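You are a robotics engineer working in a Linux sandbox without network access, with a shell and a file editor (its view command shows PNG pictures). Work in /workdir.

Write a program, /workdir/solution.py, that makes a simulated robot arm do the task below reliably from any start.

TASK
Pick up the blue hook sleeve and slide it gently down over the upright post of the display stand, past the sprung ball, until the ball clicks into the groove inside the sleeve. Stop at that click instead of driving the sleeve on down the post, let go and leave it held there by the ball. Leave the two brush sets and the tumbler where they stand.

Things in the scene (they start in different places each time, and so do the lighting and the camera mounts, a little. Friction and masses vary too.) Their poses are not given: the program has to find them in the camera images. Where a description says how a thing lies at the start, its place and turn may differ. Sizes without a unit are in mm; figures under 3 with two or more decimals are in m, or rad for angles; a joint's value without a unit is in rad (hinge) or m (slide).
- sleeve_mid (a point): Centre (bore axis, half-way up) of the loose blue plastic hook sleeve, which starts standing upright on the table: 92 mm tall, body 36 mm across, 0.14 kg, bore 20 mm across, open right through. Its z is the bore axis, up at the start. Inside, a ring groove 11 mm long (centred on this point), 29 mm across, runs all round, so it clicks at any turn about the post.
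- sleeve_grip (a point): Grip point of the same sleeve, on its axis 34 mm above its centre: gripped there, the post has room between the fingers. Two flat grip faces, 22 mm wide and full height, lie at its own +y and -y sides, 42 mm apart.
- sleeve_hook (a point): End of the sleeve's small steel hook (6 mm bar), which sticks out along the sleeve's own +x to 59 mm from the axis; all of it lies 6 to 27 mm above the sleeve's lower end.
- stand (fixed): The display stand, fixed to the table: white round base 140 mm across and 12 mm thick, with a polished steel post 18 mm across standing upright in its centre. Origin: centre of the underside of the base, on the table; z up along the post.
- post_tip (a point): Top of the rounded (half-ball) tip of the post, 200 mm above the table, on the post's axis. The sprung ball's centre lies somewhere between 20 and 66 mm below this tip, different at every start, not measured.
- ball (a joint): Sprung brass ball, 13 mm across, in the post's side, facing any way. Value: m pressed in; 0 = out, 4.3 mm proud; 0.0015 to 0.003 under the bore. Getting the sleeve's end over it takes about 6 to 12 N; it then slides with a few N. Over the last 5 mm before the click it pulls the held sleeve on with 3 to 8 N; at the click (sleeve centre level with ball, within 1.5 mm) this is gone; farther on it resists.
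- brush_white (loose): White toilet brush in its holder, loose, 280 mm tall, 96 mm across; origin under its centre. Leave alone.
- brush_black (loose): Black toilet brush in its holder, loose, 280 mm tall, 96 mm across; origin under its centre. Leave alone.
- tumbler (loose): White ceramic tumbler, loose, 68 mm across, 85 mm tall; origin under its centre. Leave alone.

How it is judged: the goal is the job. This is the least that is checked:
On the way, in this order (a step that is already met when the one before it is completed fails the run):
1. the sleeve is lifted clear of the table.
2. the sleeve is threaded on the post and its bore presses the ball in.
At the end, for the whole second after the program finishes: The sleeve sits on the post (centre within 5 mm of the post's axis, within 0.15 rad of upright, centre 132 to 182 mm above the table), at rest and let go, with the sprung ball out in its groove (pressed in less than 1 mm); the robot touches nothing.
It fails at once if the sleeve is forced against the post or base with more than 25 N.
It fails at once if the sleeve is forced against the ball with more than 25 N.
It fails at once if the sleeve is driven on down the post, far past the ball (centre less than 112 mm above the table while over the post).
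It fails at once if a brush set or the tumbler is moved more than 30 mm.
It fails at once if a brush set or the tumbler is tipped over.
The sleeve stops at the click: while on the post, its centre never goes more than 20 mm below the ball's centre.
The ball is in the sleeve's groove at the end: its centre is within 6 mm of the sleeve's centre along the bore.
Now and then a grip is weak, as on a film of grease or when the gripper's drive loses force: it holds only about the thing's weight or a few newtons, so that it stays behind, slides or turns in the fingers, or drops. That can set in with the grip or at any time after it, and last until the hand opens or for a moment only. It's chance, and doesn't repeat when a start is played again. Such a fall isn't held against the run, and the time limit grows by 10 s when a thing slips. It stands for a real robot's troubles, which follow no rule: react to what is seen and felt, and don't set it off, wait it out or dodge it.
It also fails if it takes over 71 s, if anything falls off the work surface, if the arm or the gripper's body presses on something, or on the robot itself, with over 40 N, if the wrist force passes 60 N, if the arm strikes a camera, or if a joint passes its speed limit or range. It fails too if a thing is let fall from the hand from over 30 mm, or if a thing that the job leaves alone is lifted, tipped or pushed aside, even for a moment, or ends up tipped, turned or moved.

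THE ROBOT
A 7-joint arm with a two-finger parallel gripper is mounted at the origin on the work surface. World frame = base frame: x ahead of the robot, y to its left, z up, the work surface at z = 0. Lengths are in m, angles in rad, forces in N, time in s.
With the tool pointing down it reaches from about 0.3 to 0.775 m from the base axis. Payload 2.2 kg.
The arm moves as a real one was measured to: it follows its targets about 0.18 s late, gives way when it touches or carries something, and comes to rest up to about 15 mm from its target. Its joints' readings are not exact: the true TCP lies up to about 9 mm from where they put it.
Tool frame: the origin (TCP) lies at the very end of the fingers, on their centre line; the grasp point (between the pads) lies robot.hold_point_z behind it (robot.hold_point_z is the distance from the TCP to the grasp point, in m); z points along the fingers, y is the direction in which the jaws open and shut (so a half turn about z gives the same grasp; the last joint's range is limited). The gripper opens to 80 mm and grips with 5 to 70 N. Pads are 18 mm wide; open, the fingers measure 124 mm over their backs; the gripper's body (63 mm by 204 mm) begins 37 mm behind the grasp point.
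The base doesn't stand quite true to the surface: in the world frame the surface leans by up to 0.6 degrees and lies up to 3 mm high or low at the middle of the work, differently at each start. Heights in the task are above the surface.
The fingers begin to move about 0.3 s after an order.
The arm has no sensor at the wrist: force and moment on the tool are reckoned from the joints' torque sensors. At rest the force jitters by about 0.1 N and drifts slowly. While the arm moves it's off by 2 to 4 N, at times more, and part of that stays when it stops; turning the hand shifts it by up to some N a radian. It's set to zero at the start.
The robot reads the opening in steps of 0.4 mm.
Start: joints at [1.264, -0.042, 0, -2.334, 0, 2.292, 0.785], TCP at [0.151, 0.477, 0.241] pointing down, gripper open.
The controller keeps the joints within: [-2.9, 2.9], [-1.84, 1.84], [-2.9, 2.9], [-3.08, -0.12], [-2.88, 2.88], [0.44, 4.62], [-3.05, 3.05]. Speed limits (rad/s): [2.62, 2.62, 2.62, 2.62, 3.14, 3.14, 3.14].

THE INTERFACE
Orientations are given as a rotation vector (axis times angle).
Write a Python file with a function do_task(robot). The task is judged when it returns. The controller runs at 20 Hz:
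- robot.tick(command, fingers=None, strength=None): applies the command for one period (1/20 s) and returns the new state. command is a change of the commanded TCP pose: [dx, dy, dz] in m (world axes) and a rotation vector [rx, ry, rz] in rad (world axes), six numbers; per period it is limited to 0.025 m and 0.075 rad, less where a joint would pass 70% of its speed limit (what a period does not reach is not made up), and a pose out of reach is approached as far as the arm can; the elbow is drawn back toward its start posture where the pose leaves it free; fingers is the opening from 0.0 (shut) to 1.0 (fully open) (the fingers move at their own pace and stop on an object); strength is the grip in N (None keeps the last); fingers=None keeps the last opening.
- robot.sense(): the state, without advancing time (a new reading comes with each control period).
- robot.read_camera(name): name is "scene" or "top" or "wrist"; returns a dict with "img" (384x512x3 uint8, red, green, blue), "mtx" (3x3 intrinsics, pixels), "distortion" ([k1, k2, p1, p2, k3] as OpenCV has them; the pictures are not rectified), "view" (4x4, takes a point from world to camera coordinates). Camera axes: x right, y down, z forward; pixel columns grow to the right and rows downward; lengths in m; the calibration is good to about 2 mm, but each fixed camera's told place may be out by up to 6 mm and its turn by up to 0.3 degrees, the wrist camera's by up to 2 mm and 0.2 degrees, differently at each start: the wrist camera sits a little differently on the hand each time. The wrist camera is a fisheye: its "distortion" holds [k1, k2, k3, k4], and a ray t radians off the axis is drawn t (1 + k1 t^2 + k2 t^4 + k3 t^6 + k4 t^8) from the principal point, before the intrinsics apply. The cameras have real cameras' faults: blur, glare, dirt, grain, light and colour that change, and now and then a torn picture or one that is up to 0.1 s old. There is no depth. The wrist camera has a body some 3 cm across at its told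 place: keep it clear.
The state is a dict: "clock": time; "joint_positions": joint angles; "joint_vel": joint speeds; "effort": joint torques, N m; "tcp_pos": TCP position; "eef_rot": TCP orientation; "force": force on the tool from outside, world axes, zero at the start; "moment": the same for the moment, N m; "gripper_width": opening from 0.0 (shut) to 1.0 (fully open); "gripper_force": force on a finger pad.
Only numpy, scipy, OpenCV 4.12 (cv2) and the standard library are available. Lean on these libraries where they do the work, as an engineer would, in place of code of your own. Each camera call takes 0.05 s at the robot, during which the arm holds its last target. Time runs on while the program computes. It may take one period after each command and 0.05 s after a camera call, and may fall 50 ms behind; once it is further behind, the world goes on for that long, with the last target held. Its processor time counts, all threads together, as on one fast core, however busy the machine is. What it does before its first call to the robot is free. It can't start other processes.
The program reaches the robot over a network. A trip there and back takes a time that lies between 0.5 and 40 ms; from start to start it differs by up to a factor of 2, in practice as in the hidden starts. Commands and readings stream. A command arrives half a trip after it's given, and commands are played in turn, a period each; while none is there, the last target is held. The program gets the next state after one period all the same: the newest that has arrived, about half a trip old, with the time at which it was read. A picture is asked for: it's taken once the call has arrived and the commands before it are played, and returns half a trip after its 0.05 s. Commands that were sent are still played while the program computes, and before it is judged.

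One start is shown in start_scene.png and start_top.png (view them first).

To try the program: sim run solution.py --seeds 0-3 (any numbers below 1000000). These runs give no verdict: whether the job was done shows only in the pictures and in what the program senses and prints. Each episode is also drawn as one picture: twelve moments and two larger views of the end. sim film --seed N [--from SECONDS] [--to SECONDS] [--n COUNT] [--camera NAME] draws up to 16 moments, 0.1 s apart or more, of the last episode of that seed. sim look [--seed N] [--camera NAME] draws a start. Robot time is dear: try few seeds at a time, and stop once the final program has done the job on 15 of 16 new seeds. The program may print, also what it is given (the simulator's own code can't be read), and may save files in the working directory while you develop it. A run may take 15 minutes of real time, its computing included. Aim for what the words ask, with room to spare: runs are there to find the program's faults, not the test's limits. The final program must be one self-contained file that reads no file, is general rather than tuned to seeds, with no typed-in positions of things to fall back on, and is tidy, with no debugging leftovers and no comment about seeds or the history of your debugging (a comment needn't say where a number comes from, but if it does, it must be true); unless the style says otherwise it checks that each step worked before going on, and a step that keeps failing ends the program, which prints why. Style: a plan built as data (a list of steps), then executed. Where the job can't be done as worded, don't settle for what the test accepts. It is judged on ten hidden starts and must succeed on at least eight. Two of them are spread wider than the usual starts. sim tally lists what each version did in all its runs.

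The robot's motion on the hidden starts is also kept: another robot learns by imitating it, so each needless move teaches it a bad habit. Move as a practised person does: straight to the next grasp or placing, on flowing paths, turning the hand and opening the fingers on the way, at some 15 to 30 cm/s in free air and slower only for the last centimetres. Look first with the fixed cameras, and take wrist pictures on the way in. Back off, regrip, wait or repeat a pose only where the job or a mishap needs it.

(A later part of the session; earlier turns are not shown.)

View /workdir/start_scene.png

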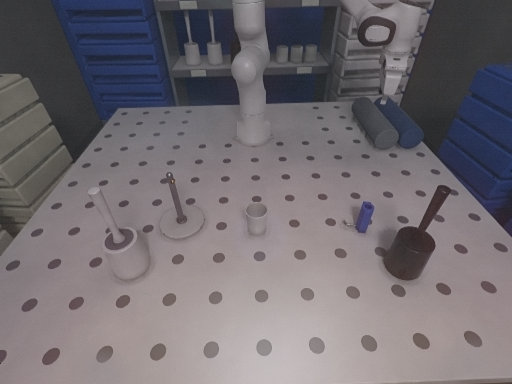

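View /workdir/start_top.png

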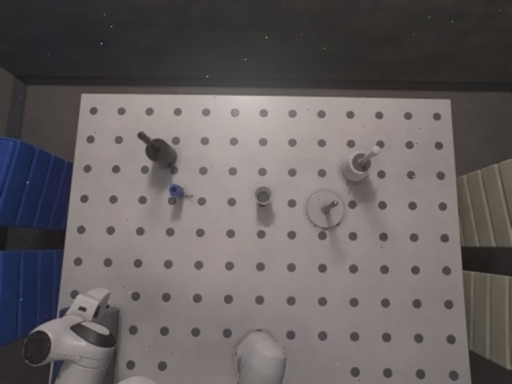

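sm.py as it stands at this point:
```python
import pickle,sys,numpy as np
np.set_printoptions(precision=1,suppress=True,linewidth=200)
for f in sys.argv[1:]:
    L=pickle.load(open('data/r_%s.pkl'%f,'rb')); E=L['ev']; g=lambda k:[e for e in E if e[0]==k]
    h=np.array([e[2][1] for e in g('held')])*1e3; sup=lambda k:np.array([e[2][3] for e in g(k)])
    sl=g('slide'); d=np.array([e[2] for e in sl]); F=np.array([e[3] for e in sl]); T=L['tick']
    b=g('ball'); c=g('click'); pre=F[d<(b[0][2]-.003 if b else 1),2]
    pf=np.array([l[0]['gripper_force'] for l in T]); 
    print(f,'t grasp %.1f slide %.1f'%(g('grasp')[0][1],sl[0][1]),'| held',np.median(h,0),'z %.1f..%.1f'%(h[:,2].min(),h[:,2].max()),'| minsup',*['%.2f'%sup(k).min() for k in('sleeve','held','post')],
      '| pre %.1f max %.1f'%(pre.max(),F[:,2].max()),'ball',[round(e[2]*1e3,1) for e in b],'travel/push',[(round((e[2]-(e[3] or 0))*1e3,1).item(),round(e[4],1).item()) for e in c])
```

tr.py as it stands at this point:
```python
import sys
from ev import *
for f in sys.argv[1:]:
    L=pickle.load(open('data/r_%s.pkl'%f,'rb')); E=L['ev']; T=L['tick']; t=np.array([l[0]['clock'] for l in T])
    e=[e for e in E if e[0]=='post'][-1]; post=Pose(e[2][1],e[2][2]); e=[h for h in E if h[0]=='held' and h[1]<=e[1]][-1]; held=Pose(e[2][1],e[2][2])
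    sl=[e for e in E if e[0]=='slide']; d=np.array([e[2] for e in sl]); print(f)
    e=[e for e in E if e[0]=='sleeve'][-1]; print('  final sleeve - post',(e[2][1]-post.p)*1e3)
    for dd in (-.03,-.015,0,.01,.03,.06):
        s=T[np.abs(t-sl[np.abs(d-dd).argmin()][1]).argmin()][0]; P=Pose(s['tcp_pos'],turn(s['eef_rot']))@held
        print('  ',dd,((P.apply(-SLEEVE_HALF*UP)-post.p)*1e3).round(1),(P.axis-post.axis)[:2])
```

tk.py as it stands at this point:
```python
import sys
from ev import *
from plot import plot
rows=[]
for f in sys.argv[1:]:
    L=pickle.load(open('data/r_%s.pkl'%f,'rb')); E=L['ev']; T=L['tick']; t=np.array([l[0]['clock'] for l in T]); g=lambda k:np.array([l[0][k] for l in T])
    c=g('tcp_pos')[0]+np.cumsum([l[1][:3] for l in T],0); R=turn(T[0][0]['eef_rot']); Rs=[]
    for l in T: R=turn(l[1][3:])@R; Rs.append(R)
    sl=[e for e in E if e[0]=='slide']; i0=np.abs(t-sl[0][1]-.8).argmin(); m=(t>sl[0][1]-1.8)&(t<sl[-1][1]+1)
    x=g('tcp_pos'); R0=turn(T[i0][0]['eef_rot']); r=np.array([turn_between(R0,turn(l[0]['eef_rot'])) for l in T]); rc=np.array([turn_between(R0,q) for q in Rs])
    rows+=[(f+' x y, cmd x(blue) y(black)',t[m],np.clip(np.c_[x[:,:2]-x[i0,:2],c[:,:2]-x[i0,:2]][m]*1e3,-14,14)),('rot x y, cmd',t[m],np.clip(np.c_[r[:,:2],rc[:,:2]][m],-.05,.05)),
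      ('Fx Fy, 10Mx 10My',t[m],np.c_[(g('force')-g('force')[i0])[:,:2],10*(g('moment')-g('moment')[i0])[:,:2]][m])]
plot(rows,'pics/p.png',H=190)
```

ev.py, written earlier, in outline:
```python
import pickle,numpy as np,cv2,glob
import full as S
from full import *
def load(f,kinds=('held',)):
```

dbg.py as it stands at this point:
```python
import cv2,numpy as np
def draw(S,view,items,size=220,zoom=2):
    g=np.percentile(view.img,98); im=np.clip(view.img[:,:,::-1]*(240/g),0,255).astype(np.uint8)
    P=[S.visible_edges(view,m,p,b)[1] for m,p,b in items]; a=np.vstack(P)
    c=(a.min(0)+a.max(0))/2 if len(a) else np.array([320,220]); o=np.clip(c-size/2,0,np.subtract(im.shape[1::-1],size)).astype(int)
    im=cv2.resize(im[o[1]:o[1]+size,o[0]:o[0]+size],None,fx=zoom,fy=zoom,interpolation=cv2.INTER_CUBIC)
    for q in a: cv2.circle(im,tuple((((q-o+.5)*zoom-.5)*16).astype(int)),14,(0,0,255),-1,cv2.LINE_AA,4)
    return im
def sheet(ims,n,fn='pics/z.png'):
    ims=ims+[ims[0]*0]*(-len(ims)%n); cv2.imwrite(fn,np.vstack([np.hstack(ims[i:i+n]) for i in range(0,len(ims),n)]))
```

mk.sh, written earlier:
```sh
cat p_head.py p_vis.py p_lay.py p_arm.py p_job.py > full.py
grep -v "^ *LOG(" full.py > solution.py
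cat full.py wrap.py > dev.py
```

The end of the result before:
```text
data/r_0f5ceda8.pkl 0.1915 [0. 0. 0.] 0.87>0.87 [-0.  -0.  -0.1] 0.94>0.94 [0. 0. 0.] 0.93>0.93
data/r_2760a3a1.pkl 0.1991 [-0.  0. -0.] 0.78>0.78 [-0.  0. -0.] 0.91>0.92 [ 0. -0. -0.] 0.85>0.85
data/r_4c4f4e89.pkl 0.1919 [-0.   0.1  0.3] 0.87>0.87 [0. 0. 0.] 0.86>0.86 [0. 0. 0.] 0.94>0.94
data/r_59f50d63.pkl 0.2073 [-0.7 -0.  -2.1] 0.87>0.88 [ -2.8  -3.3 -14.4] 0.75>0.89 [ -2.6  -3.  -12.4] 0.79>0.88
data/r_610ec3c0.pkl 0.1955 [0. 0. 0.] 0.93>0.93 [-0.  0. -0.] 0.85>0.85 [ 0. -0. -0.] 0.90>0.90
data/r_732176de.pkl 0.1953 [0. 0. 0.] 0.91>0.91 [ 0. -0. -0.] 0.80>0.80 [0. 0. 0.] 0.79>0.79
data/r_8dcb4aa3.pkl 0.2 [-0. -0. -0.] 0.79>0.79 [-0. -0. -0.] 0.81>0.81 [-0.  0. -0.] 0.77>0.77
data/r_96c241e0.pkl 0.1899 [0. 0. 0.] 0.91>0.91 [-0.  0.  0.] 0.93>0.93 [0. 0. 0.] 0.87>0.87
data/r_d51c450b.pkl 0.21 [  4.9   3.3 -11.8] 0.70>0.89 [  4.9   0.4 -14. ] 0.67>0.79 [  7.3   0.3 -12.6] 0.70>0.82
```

```bash
cd /workdir; cat > go.sh <<'E'
sh mk.sh; sim run dev.py --seeds $1 > out.txt; grep -v "printed:\| run$" out.txt | sed 's/(forces smoothed.*limit)//' | grep -v drawn; F=$(grep -o 'r_[0-9a-f]*' out.txt | cut -c3-); python3 sm.py $F 2>&1 | sed 's/np.float64//g'; echo $F > last.txt
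E
sh go.sh 4,8-12; python3 tr.py $(cat last.txt)
```

```text
seed 4: ran (20.97 s, 0.13 s of it while the program computed)
  peaks : {'wrist_N': 5.88, 'joint_speed': 0.48}
    Done: the sleeve hangs on the ball, its centre 41 mm below the post's tip.
    data/r_d51c450b.pkl end 19.6667
seed 8: ran (17.48 s, 0.14 s of it while the program computed)
  peaks : {'wrist_N': 5.08, 'joint_speed': 0.26}
    Done: the sleeve hangs on the ball, its centre 50 mm below the post's tip.
    data/r_59f50d63.pkl end 16.1833
seed 9: ran (16.95 s, 0.15 s of it while the program computed)
  peaks : {'wrist_N': 6.38, 'joint_speed': 0.51}
    Done: the sleeve hangs on the ball, its centre 61 mm below the post's tip.
    data/r_f3b27871.pkl end 15.65
seed 10: ran (16.45 s, 0.17 s of it while the program computed)
  peaks : {'wrist_N': 6.46, 'joint_speed': 0.29}
    Done: the sleeve hangs on the ball, its centre 51 mm below the post's tip.
    data/r_5e858f2a.pkl end 15.15
seed 11: ran (17.55 s, 0.09 s of it while the program computed)
  peaks : {'wrist_N': 6.9, 'joint_speed': 0.31}
    Done: the sleeve hangs on the ball, its centre 43 mm below the post's tip.
    data/r_40c066b6.pkl end 16.25
seed 12: ran (20.15 s, 0.07 s of it while the program computed)
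  peaks : {'wrist_N': 9.17, 'joint_speed': 0.51}
    5.3 s, 'lift': the sleeve slipped out of the fingers.
    Done: the sleeve hangs on the ball, its centre 41 mm below the post's tip.
    data/r_2350e331.pkl end 18.85
d51c450b t grasp 9.0 slide 13.4 | held [ 0.9  0.5 30.7] z 29.7..31.1 | minsup 0.64 0.69 0.84 | pre 0.9 max 7.7 ball [(36.6)] travel/push [(51.3, 2.9)]
59f50d63 t grasp 5.6 slide 9.5 | held [-0.6  0.1 27.5] z 26.1..28.2 | minsup 0.69 0.69 0.88 | pre 1.1 max 6.1 ball [(44.6)] travel/push [(51.7, 1.2)]
f3b27871 t grasp 4.7 slide 8.4 | held [-0.4  0.8 29. ] z 28.7..30.3 | minsup 0.75 0.65 0.78 | pre 1.4 max 8.0 ball [(54.4)] travel/push [(52.6, 1.5)]
5e858f2a t grasp 5.2 slide 8.4 | held [-1.7 -0.6 27.7] z 27.5..28.1 | minsup 0.69 0.71 0.76 | pre 0.6 max 7.1 ball [(42.9)] travel/push [(51.9, 2.0)]
40c066b6 t grasp 6.1 slide 9.6 | held [-3.2  1.8 30.4] z 29.6..30.9 | minsup 0.72 0.75 0.82 | pre 0.6 max 6.2 ball [(38.9)] travel/push [(51.2, 1.0)]
2350e331 t grasp 4.8 slide 12.5 | held [-2.4  0.4 30.9] z 30.1..50.5 | minsup 0.73 0.66 0.84 | pre 1.5 max 10.5 ball [(34.1)] travel/push [(52.2, 2.1)]
d51c450b
  final sleeve - post [ -2.596  -0.046 -40.973]
   -0.03 [ 3.3  0.2 15.1] [-0.005  0.003]
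   -0.015 [ 3.3  0.2 15.1] [-0.005  0.003]
   0 [ 1.1 -2.4 -0. ] [-0.007  0.012]
   0.01 [ -0.9  -0.3 -10.2] [-0.007  0.002]
   0.03 [ -1.5   0.2 -29.7] [-0.011  0.001]
   0.06 [ -1.4   0.3 -60.5] [-0.014 -0.   ]
59f50d63
  final sleeve - post [  0.533   2.851 -50.307]
   -0.03 [-2.6 -1.  20.2] [ 0.004 -0.015]
   -0.015 [-1.1  0.2 12. ] [ 0.009 -0.019]
   0 [ 0.8  3.4 -0.3] [ 0.01  -0.024]
   0.01 [ -0.2   2.  -10.6] [ 0.   -0.02]
   0.03 [ -0.3   2.2 -29.5] [ 0.002 -0.02 ]
   0.06 [  1.5   3.6 -62.1] [-0.006 -0.023]
f3b27871
  final sleeve - post [ -0.838   1.409 -60.864]
   -0.03 [-1.  -1.2 19.9] [-0.002  0.001]
   -0.015 [-0.6 -1.5 15.1] [-0.003  0.003]
   0 [-0.4 -0.9  0.1] [0.001 0.003]
   0.01 [-0.5 -0.9 -9.7] [0.002 0.004]
   0.03 [ -0.6  -0.8 -29.5] [0.002 0.005]
   0.06 [  0.3   1.1 -60.2] [-0.005  0.006]
5e858f2a
  final sleeve - post [ -0.881  -0.291 -50.852]
   -0.03 [ 0.8 -3.8 20.4] [0.001 0.003]
   -0.015 [-0.6 -3.3 14. ] [-0.002  0.003]
   0 [ 0.  -0.3  0.7] [-0.     0.003]
   0.01 [ 0.5 -0.2 -9.5] [0.002 0.003]
   0.03 [  0.3  -0.2 -30.5] [0.002 0.003]
   0.06 [ -0.8   0.1 -60.5] [-0.003  0.002]
40c066b6
  final sleeve - post [  0.046   0.239 -40.441]
   -0.03 [-1.9 -0.4 27.2] [-0.001 -0.004]
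   -0.015 [-0.8  0.5 19.2] [ 0.    -0.004]
   0 [ 0.4 -0.4  2.4] [-0.    -0.001]
   0.01 [-0.7 -0.  -8.4] [-0.001 -0.001]
   0.03 [  0.5  -0.6 -27.8] [-0.002 -0.002]
   0.06 [ -0.5   0.4 -58.3] [-0.001 -0.003]
2350e331
  final sleeve - post [ -0.802  -0.956 -41.453]
   -0.03 [-0.8 -3.9 18.2] [0.004 0.   ]
   -0.015 [-0.4 -3.1 14.6] [ 0.001 -0.   ]
   0 [-0.1  2.7 -0.3] [-0.007 -0.011]
   0.01 [  0.2   1.2 -10. ] [-0.005 -0.01 ]
   0.03 [  0.3   1.2 -30.1] [-0.004 -0.01 ]
   0.06 [  0.5  -0.5 -59.3] [-0.011 -0.004]
```

```bash
cd /workdir; python3 an.py data/r_2350e331.pkl | head -16;  python3 tk.py 59f50d63 2350e331; cp pics/p.png pics/s.png; python3 an.py data/r_d51c450b.pkl 0 9.5| head -24
```

View /workdir/pics/p.png

View /workdir/pics/s.png

```text
survey 0.000 [440. 292.  46.] ax[0. 0.] yaw 2.27  [[0.696, 0.334, 0.048, 0.12], [0.696, 0.334, 0.014, 0.28], [0.722, -0.392, 0.048, 0.12], [0.722, -0.392, 0.014, 0.28], [0.616, 0.026, 0.034, 0.085], [0.582, -0.284, 0.012, 0.2], [0.582, -0.284, 0.07, 0.012]]
sleeve 1.542 [453.3 277.3  37.3] ax[-0.013 -0.004] yaw 0.63 sup 0.86
sleeve 1.850 [457.6 276.6  35.8] ax[-0.012  0.003] yaw 0.65 sup 0.84
sleeve 2.167 [449.7 281.3  40.6] ax[-0.019  0.014] yaw 0.62 sup 0.73
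sleeve 2.475 [449.4 281.6  41.9] ax[-0.02   0.009] yaw 0.62 sup 0.77
sleeve 2.783 [448.3 282.   44. ] ax[-0.019  0.007] yaw 0.65 sup 0.81
sleeve 3.092 [448.  282.8  44.8] ax[-0.024  0.01 ] yaw 0.62 sup 0.81
sleeve 3.400 [447.2 283.4  46.1] ax[-0.024  0.008] yaw 0.62 sup 0.83
grasp 4.758 0.041 [ 0.  -0.  29.1] ax[0.011 0.   ] yaw -3.14 
held 5.208 [ 1.6 -0.1 50.5] ax[0.003 0.023] yaw 3.09 sup 0.71
sleeve 5.967 [447.9 282.9  44.1] ax[-0.022  0.008] yaw 0.65 sup 0.81
sleeve 6.283 [447.9 283.   43.8] ax[-0.02   0.008] yaw 0.65 sup 0.79
sleeve 6.592 [447.6 282.9  40.4] ax[-0.028  0.011] yaw 0.63 sup 0.80
sleeve 6.908 [446.3 284.2  47.4] ax[-0.028  0.008] yaw 0.63 sup 0.81
grasp 7.967 0.041 [-1.2 -0.  29.4] ax[0.017 0.   ] yaw -3.14 
held 8.417 [-1.9  0.1 30.1] ax[0.014 0.013] yaw 3.13 sup 0.71
survey 0.000 [ 506. -266.   46.] ax[0. 0.] yaw -0.35  [[0.686, -0.356, 0.048, 0.12], [0.686, -0.356, 0.014, 0.28], [0.766, 0.364, 0.048, 0.12], [0.766, 0.364, 0.014, 0.28], [0.626, 0.048, 0.034, 0.085], [0.622, 0.288, 0.012, 0.2], [0.622, 0.288, 0.07, 0.012]]
sleeve 3.442 [ 516.  -274.7   41.8] ax[0.001 0.018] yaw -0.47 sup 0.64
sleeve 3.750 [ 513.6 -270.9   45.4] ax[0.001 0.022] yaw -0.45 sup 0.78
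sleeve 4.050 [ 514.4 -269.6   40.8] ax[-0.013  0.012] yaw -0.45 sup 0.79
sleeve 4.350 [ 514.7 -267.9   48.2] ax[0.002 0.015] yaw -0.43 sup 0.83
sleeve 4.958 [ 514.5 -267.7   48.4] ax[0.    0.022] yaw -0.45 sup 0.80
sleeve 5.258 [ 513.8 -268.9   48. ] ax[0.001 0.019] yaw -0.46 sup 0.85
sleeve 5.567 [ 513.4 -271.1   44.6] ax[-0.002  0.013] yaw -0.47 sup 0.72
sleeve 5.867 [ 512.5 -272.2   43.3] ax[0.    0.012] yaw -0.48 sup 0.67
sleeve 6.167 [ 512.5 -273.6   39.5] ax[-0.001  0.004] yaw -0.43 sup 0.66
sleeve 6.475 [ 513.1 -271.7   44.5] ax[-0.002  0.011] yaw -0.46 sup 0.71
sleeve 6.775 [ 513.3 -271.    46.1] ax[0.001 0.018] yaw -0.46 sup 0.74
sleeve 7.083 [ 513.8 -269.8   47.3] ax[-0.002  0.018] yaw -0.45 sup 0.81
sleeve 7.383 [ 514.3 -269.    47.9] ax[0.003 0.021] yaw -0.46 sup 0.83
sleeve 7.683 [ 514.8 -268.    49. ] ax[0.002 0.02 ] yaw -0.46 sup 0.79
grasp 8.992 0.041 [ 2.1 -0.  29.8] ax[-0.002 -0.   ] yaw 3.14 
held 9.392 [ 1.1  0.5 30.6] ax[-0.002  0.009] yaw 3.11 sup 0.77
held 10.142 [ 1.6  0.  29.7] ax[-0.     0.012] yaw -3.14 sup 0.83
held 10.850 [ 1.5  0.  29.8] ax[-0.004  0.013] yaw -3.14 sup 0.79
held 11.550 [ 0.6  0.6 31.1] ax[-0.012  0.016] yaw 3.13 sup 0.71
held 11.950 [ 0.6  0.6 31.1] ax[-0.011  0.018] yaw 3.12 sup 0.70
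post 11.950 [639.9 278.6 194.8] ax[-0.004  0.025] yaw 0.00 sup 0.87 -0.102
held 12.258 [ 0.7  0.5 30.9] ax[-0.007  0.013] yaw 3.12 sup 0.74
post 12.258 [639.3 277.6 194.3] ax[-0.007  0.021] yaw 0.00 sup 0.88 -0.104
```

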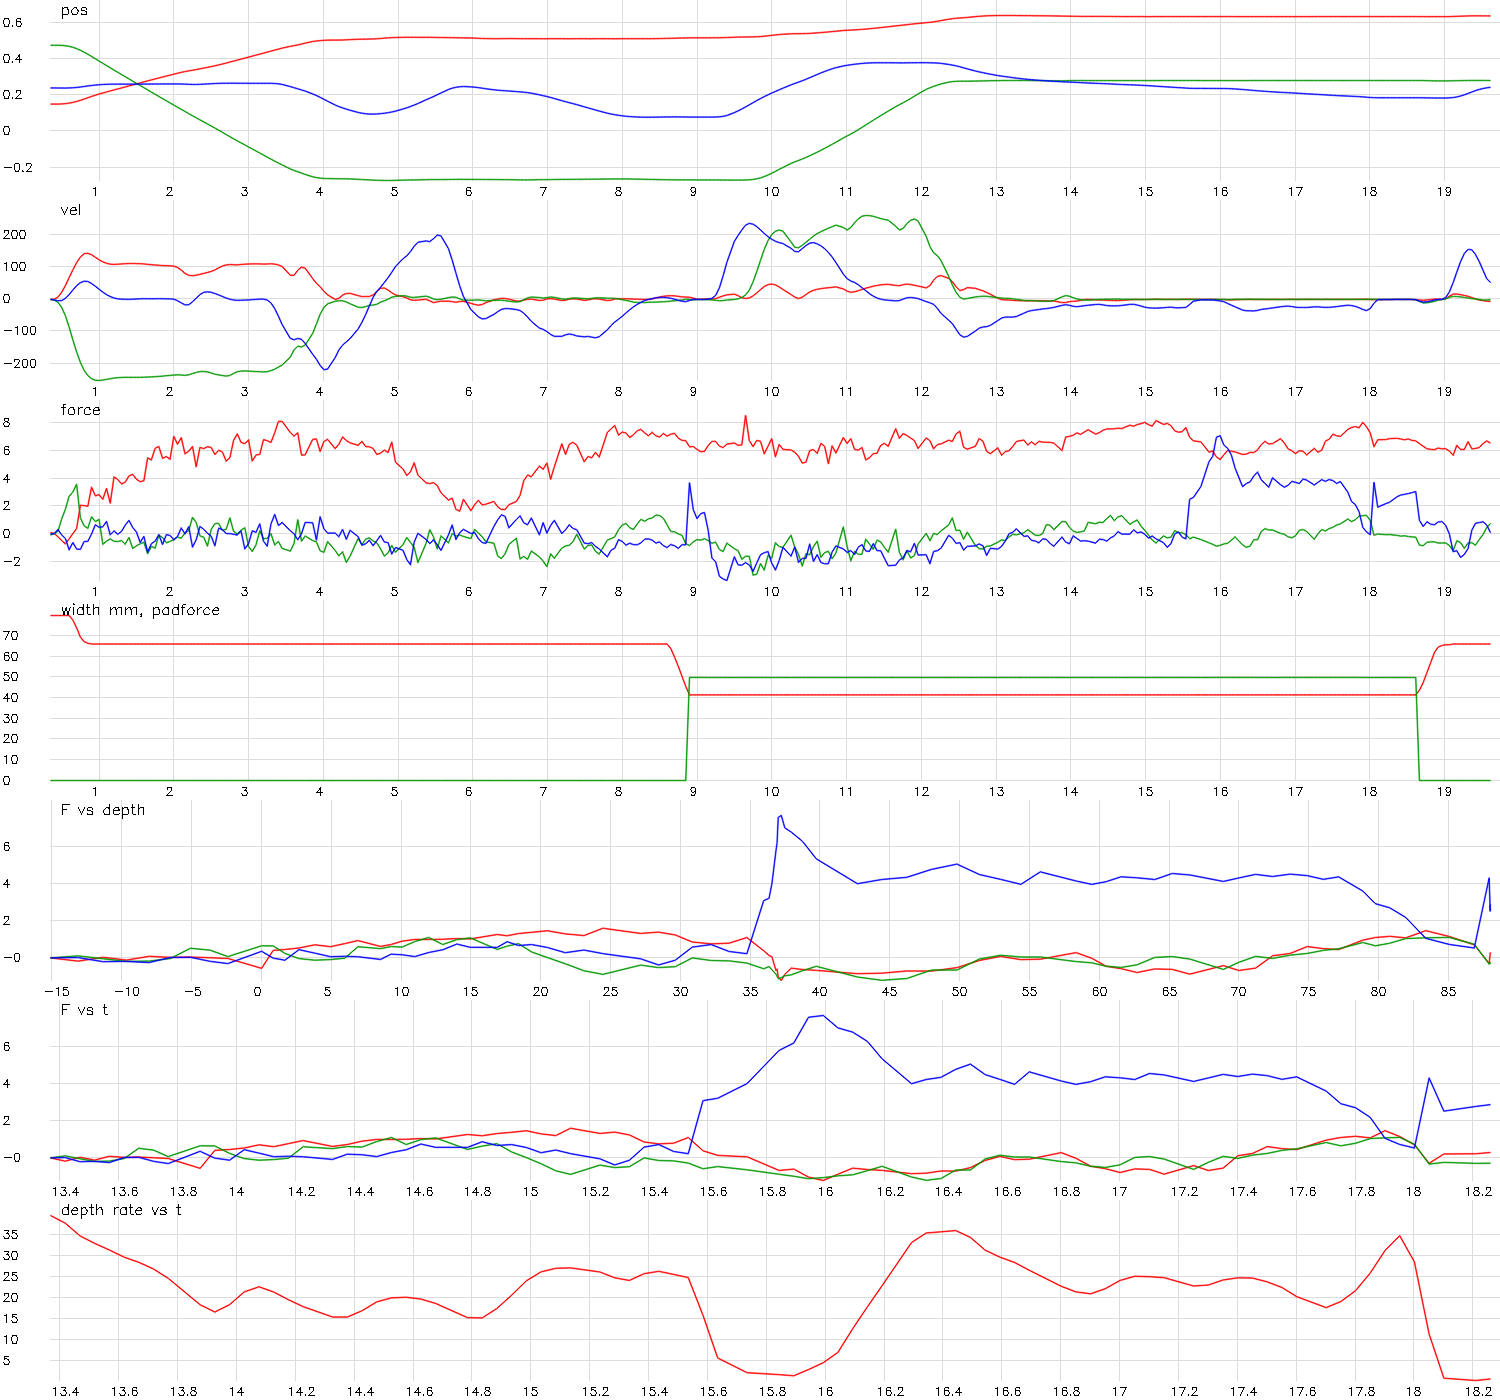

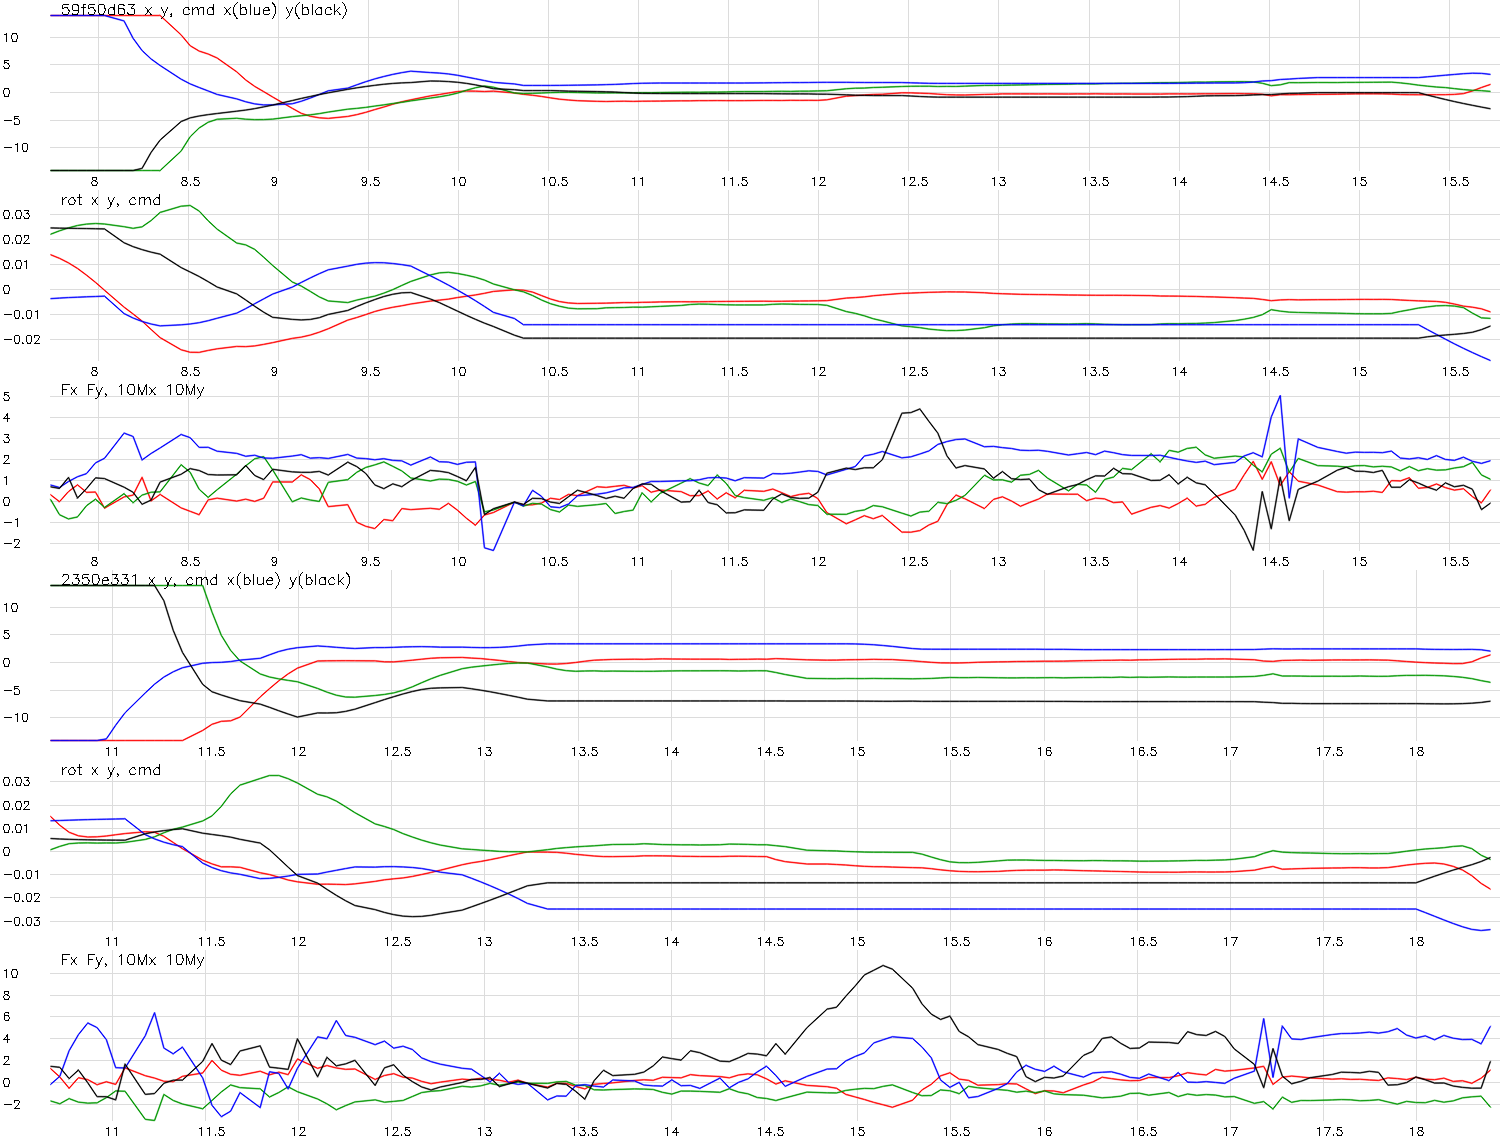

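```bash
cd /workdir; cat > simtrim.py <<'E'
import numpy as np
def run(law,fr,e0,w=9.,z=.55,side=1):
    y=-e0;v=0;off=-e0+side*fr; offs=[off]*8; ys=[y]; out=[]
    for k in range(50):
        off+=.05*law(-ys[-2] if k else e0,offs); offs.append(off)
        for i in range(10):
            u=offs[-2] if i>3 else offs[-3]; a=u-y
            if abs(v)<.15 and abs(a)<fr: v=0
            else: v+=.005*(w*w*(a-fr*np.sign(v if abs(v)>=.15 else a))-2*z*w*v)
            y+=.005*v
        ys.append(y)
    return np.array(ys)
laws={'now':lambda e,o:2.6*np.clip(e,-8,8)+2.5*np.clip(e,-1,1),'i2':lambda e,o:2*e,'i1.6+1':lambda e,o:1.6*e+np.clip(e,-1,1)}
for k in (3,4,6,8):
    for n in (3,4,5,6): laws['smith%d_%d'%(k,n)]=lambda e,o,k=k,n=n:k*(e-(o[-1]-o[-1-n]))
for nme,l in laws.items():
    Y=np.array([run(l,fr,e,w,z,s) for fr in (.5,1.5,3,4) for e in (1.5,3,6) for s in (1,-1) for w,z in ((9,.55),(7,.5),(11,.8))])
    print(nme,[ (round(np.abs(Y[:,k]).mean(),2).item(),round(np.abs(Y[:,k]).max(),1).item()) for k in (14,20,28,36,48)])
E
python3 simtrim.py
cat > t5.py <<'E'
from ev import *
from dbg import *
ims=[]
for f in sorted(glob.glob('data/r_*.pkl')):
    L=pickle.load(open(f,'rb')); d={n:c for n,c,s in L['pic'][:3]}; tr=[e for e in L['ev'] if e[0]=='sleeve'][2][2][2]
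    vs=[View(n,d[n]) for n in ('scene','top')]; P=find_standing(vs); er=np.degrees(wrap(2*(heading(tr)-heading(P.R)))/2); print(f,round(er))
    if abs(er)>20: ims+=[draw(S,v,[(lambda e:join([hook_edges(e)]*2),P,None)],60,6) for v in vs]
sheet(ims,4)
E
python3 t5.py
```

View /workdir/pics/z.png

```text
now [(1.66, 5.0), (1.56, 3.1), (1.27, 3.1), (1.19, 3.1), (1.04, 2.1)]
i2 [(1.45, 6.0), (0.95, 4.7), (0.61, 3.0), (0.44, 1.5), (0.36, 1.5)]
i1.6+1 [(1.59, 6.0), (1.07, 5.5), (0.67, 3.0), (0.5, 1.9), (0.37, 1.5)]
smith3_3 [(1.3, 6.0), (0.83, 4.0), (0.5, 3.0), (0.33, 1.5), (0.25, 1.5)]
smith3_4 [(1.49, 6.0), (0.9, 4.7), (0.48, 3.0), (0.27, 1.9), (0.16, 1.5)]
smith3_5 [(1.64, 6.0), (1.07, 5.3), (0.6, 3.0), (0.35, 2.5), (0.16, 1.5)]
smith3_6 [(1.77, 6.0), (1.25, 5.6), (0.76, 3.0), (0.45, 2.9), (0.21, 1.5)]
smith4_3 [(1.18, 5.6), (0.84, 3.0), (0.61, 1.9), (0.53, 1.5), (0.42, 1.5)]
smith4_4 [(1.18, 5.9), (0.73, 3.0), (0.43, 2.7), (0.29, 1.5), (0.22, 1.5)]
smith4_5 [(1.32, 6.0), (0.82, 3.8), (0.42, 3.0), (0.23, 1.5), (0.13, 1.5)]
smith4_6 [(1.52, 6.0), (0.99, 4.5), (0.56, 3.0), (0.32, 1.9), (0.15, 1.5)]
smith6_3 [(1.29, 4.1), (1.08, 2.8), (0.84, 2.5), (0.69, 2.3), (0.53, 1.4)]
smith6_4 [(1.1, 4.9), (0.75, 3.0), (0.53, 1.5), (0.45, 1.5), (0.33, 1.5)]
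smith6_5 [(1.05, 5.4), (0.6, 3.0), (0.33, 1.9), (0.23, 1.5), (0.15, 1.3)]
smith6_6 [(1.23, 5.7), (0.74, 3.0), (0.37, 2.6), (0.2, 1.5), (0.1, 1.5)]
smith8_3 [(1.36, 3.1), (1.16, 3.1), (0.95, 2.9), (0.72, 2.7), (0.55, 1.5)]
smith8_4 [(1.09, 3.8), (0.81, 2.7), (0.62, 1.9), (0.51, 1.9), (0.37, 1.7)]
smith8_5 [(0.94, 4.6), (0.56, 3.0), (0.33, 1.5), (0.26, 1.5), (0.17, 1.1)]
smith8_6 [(1.08, 5.1), (0.64, 3.0), (0.31, 1.9), (0.18, 1.5), (0.1, 1.3)]
data/r_0f5ceda8.pkl -1
data/r_2350e331.pkl 85
data/r_2760a3a1.pkl 2
data/r_40c066b6.pkl -48
Traceback (most recent call last):
  File "/workdir/t5.py", line 7, in <module>
    if abs(er)>20: ims+=[draw(S,v,[(lambda e:join([hook_edges(e)]*2),P,None)],60,6) for v in vs]
                         ~~~~^^^^^^^^^^^^^^^^^^^^^^^^^^^^^^^^^^^^^^^^^^^^^^^^^^^^^^
  File "/workdir/dbg.py", line 4, in draw
    P=[S.visible_edges(view,m,p,b)[1] for m,p,b in items]; a=np.vstack(P)
       ~~~~~~~~~~~~~~~^^^^^^^^^^^^
  File "/workdir/full.py", line 310, in visible_edges
    pixels, normals = edge_pixels(view, points, tangents)
                      ~~~~~~~~~~~^^^^^^^^^^^^^^^^^^^^^^^^
  File "/workdir/full.py", line 175, in edge_pixels
    pixels = view.project(points)
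  File "/workdir/full.py", line 139, in project
    return cv2.perspectiveTransform(flat, self.P).reshape(points.shape[:-1] + (2,))
           ^^^^^^^^^^^^^^^^^^^^^^^^^^^^^^^^^^^^^^^^^^^^^^
AttributeError: 'NoneType' object has no attribute 'reshape'
```

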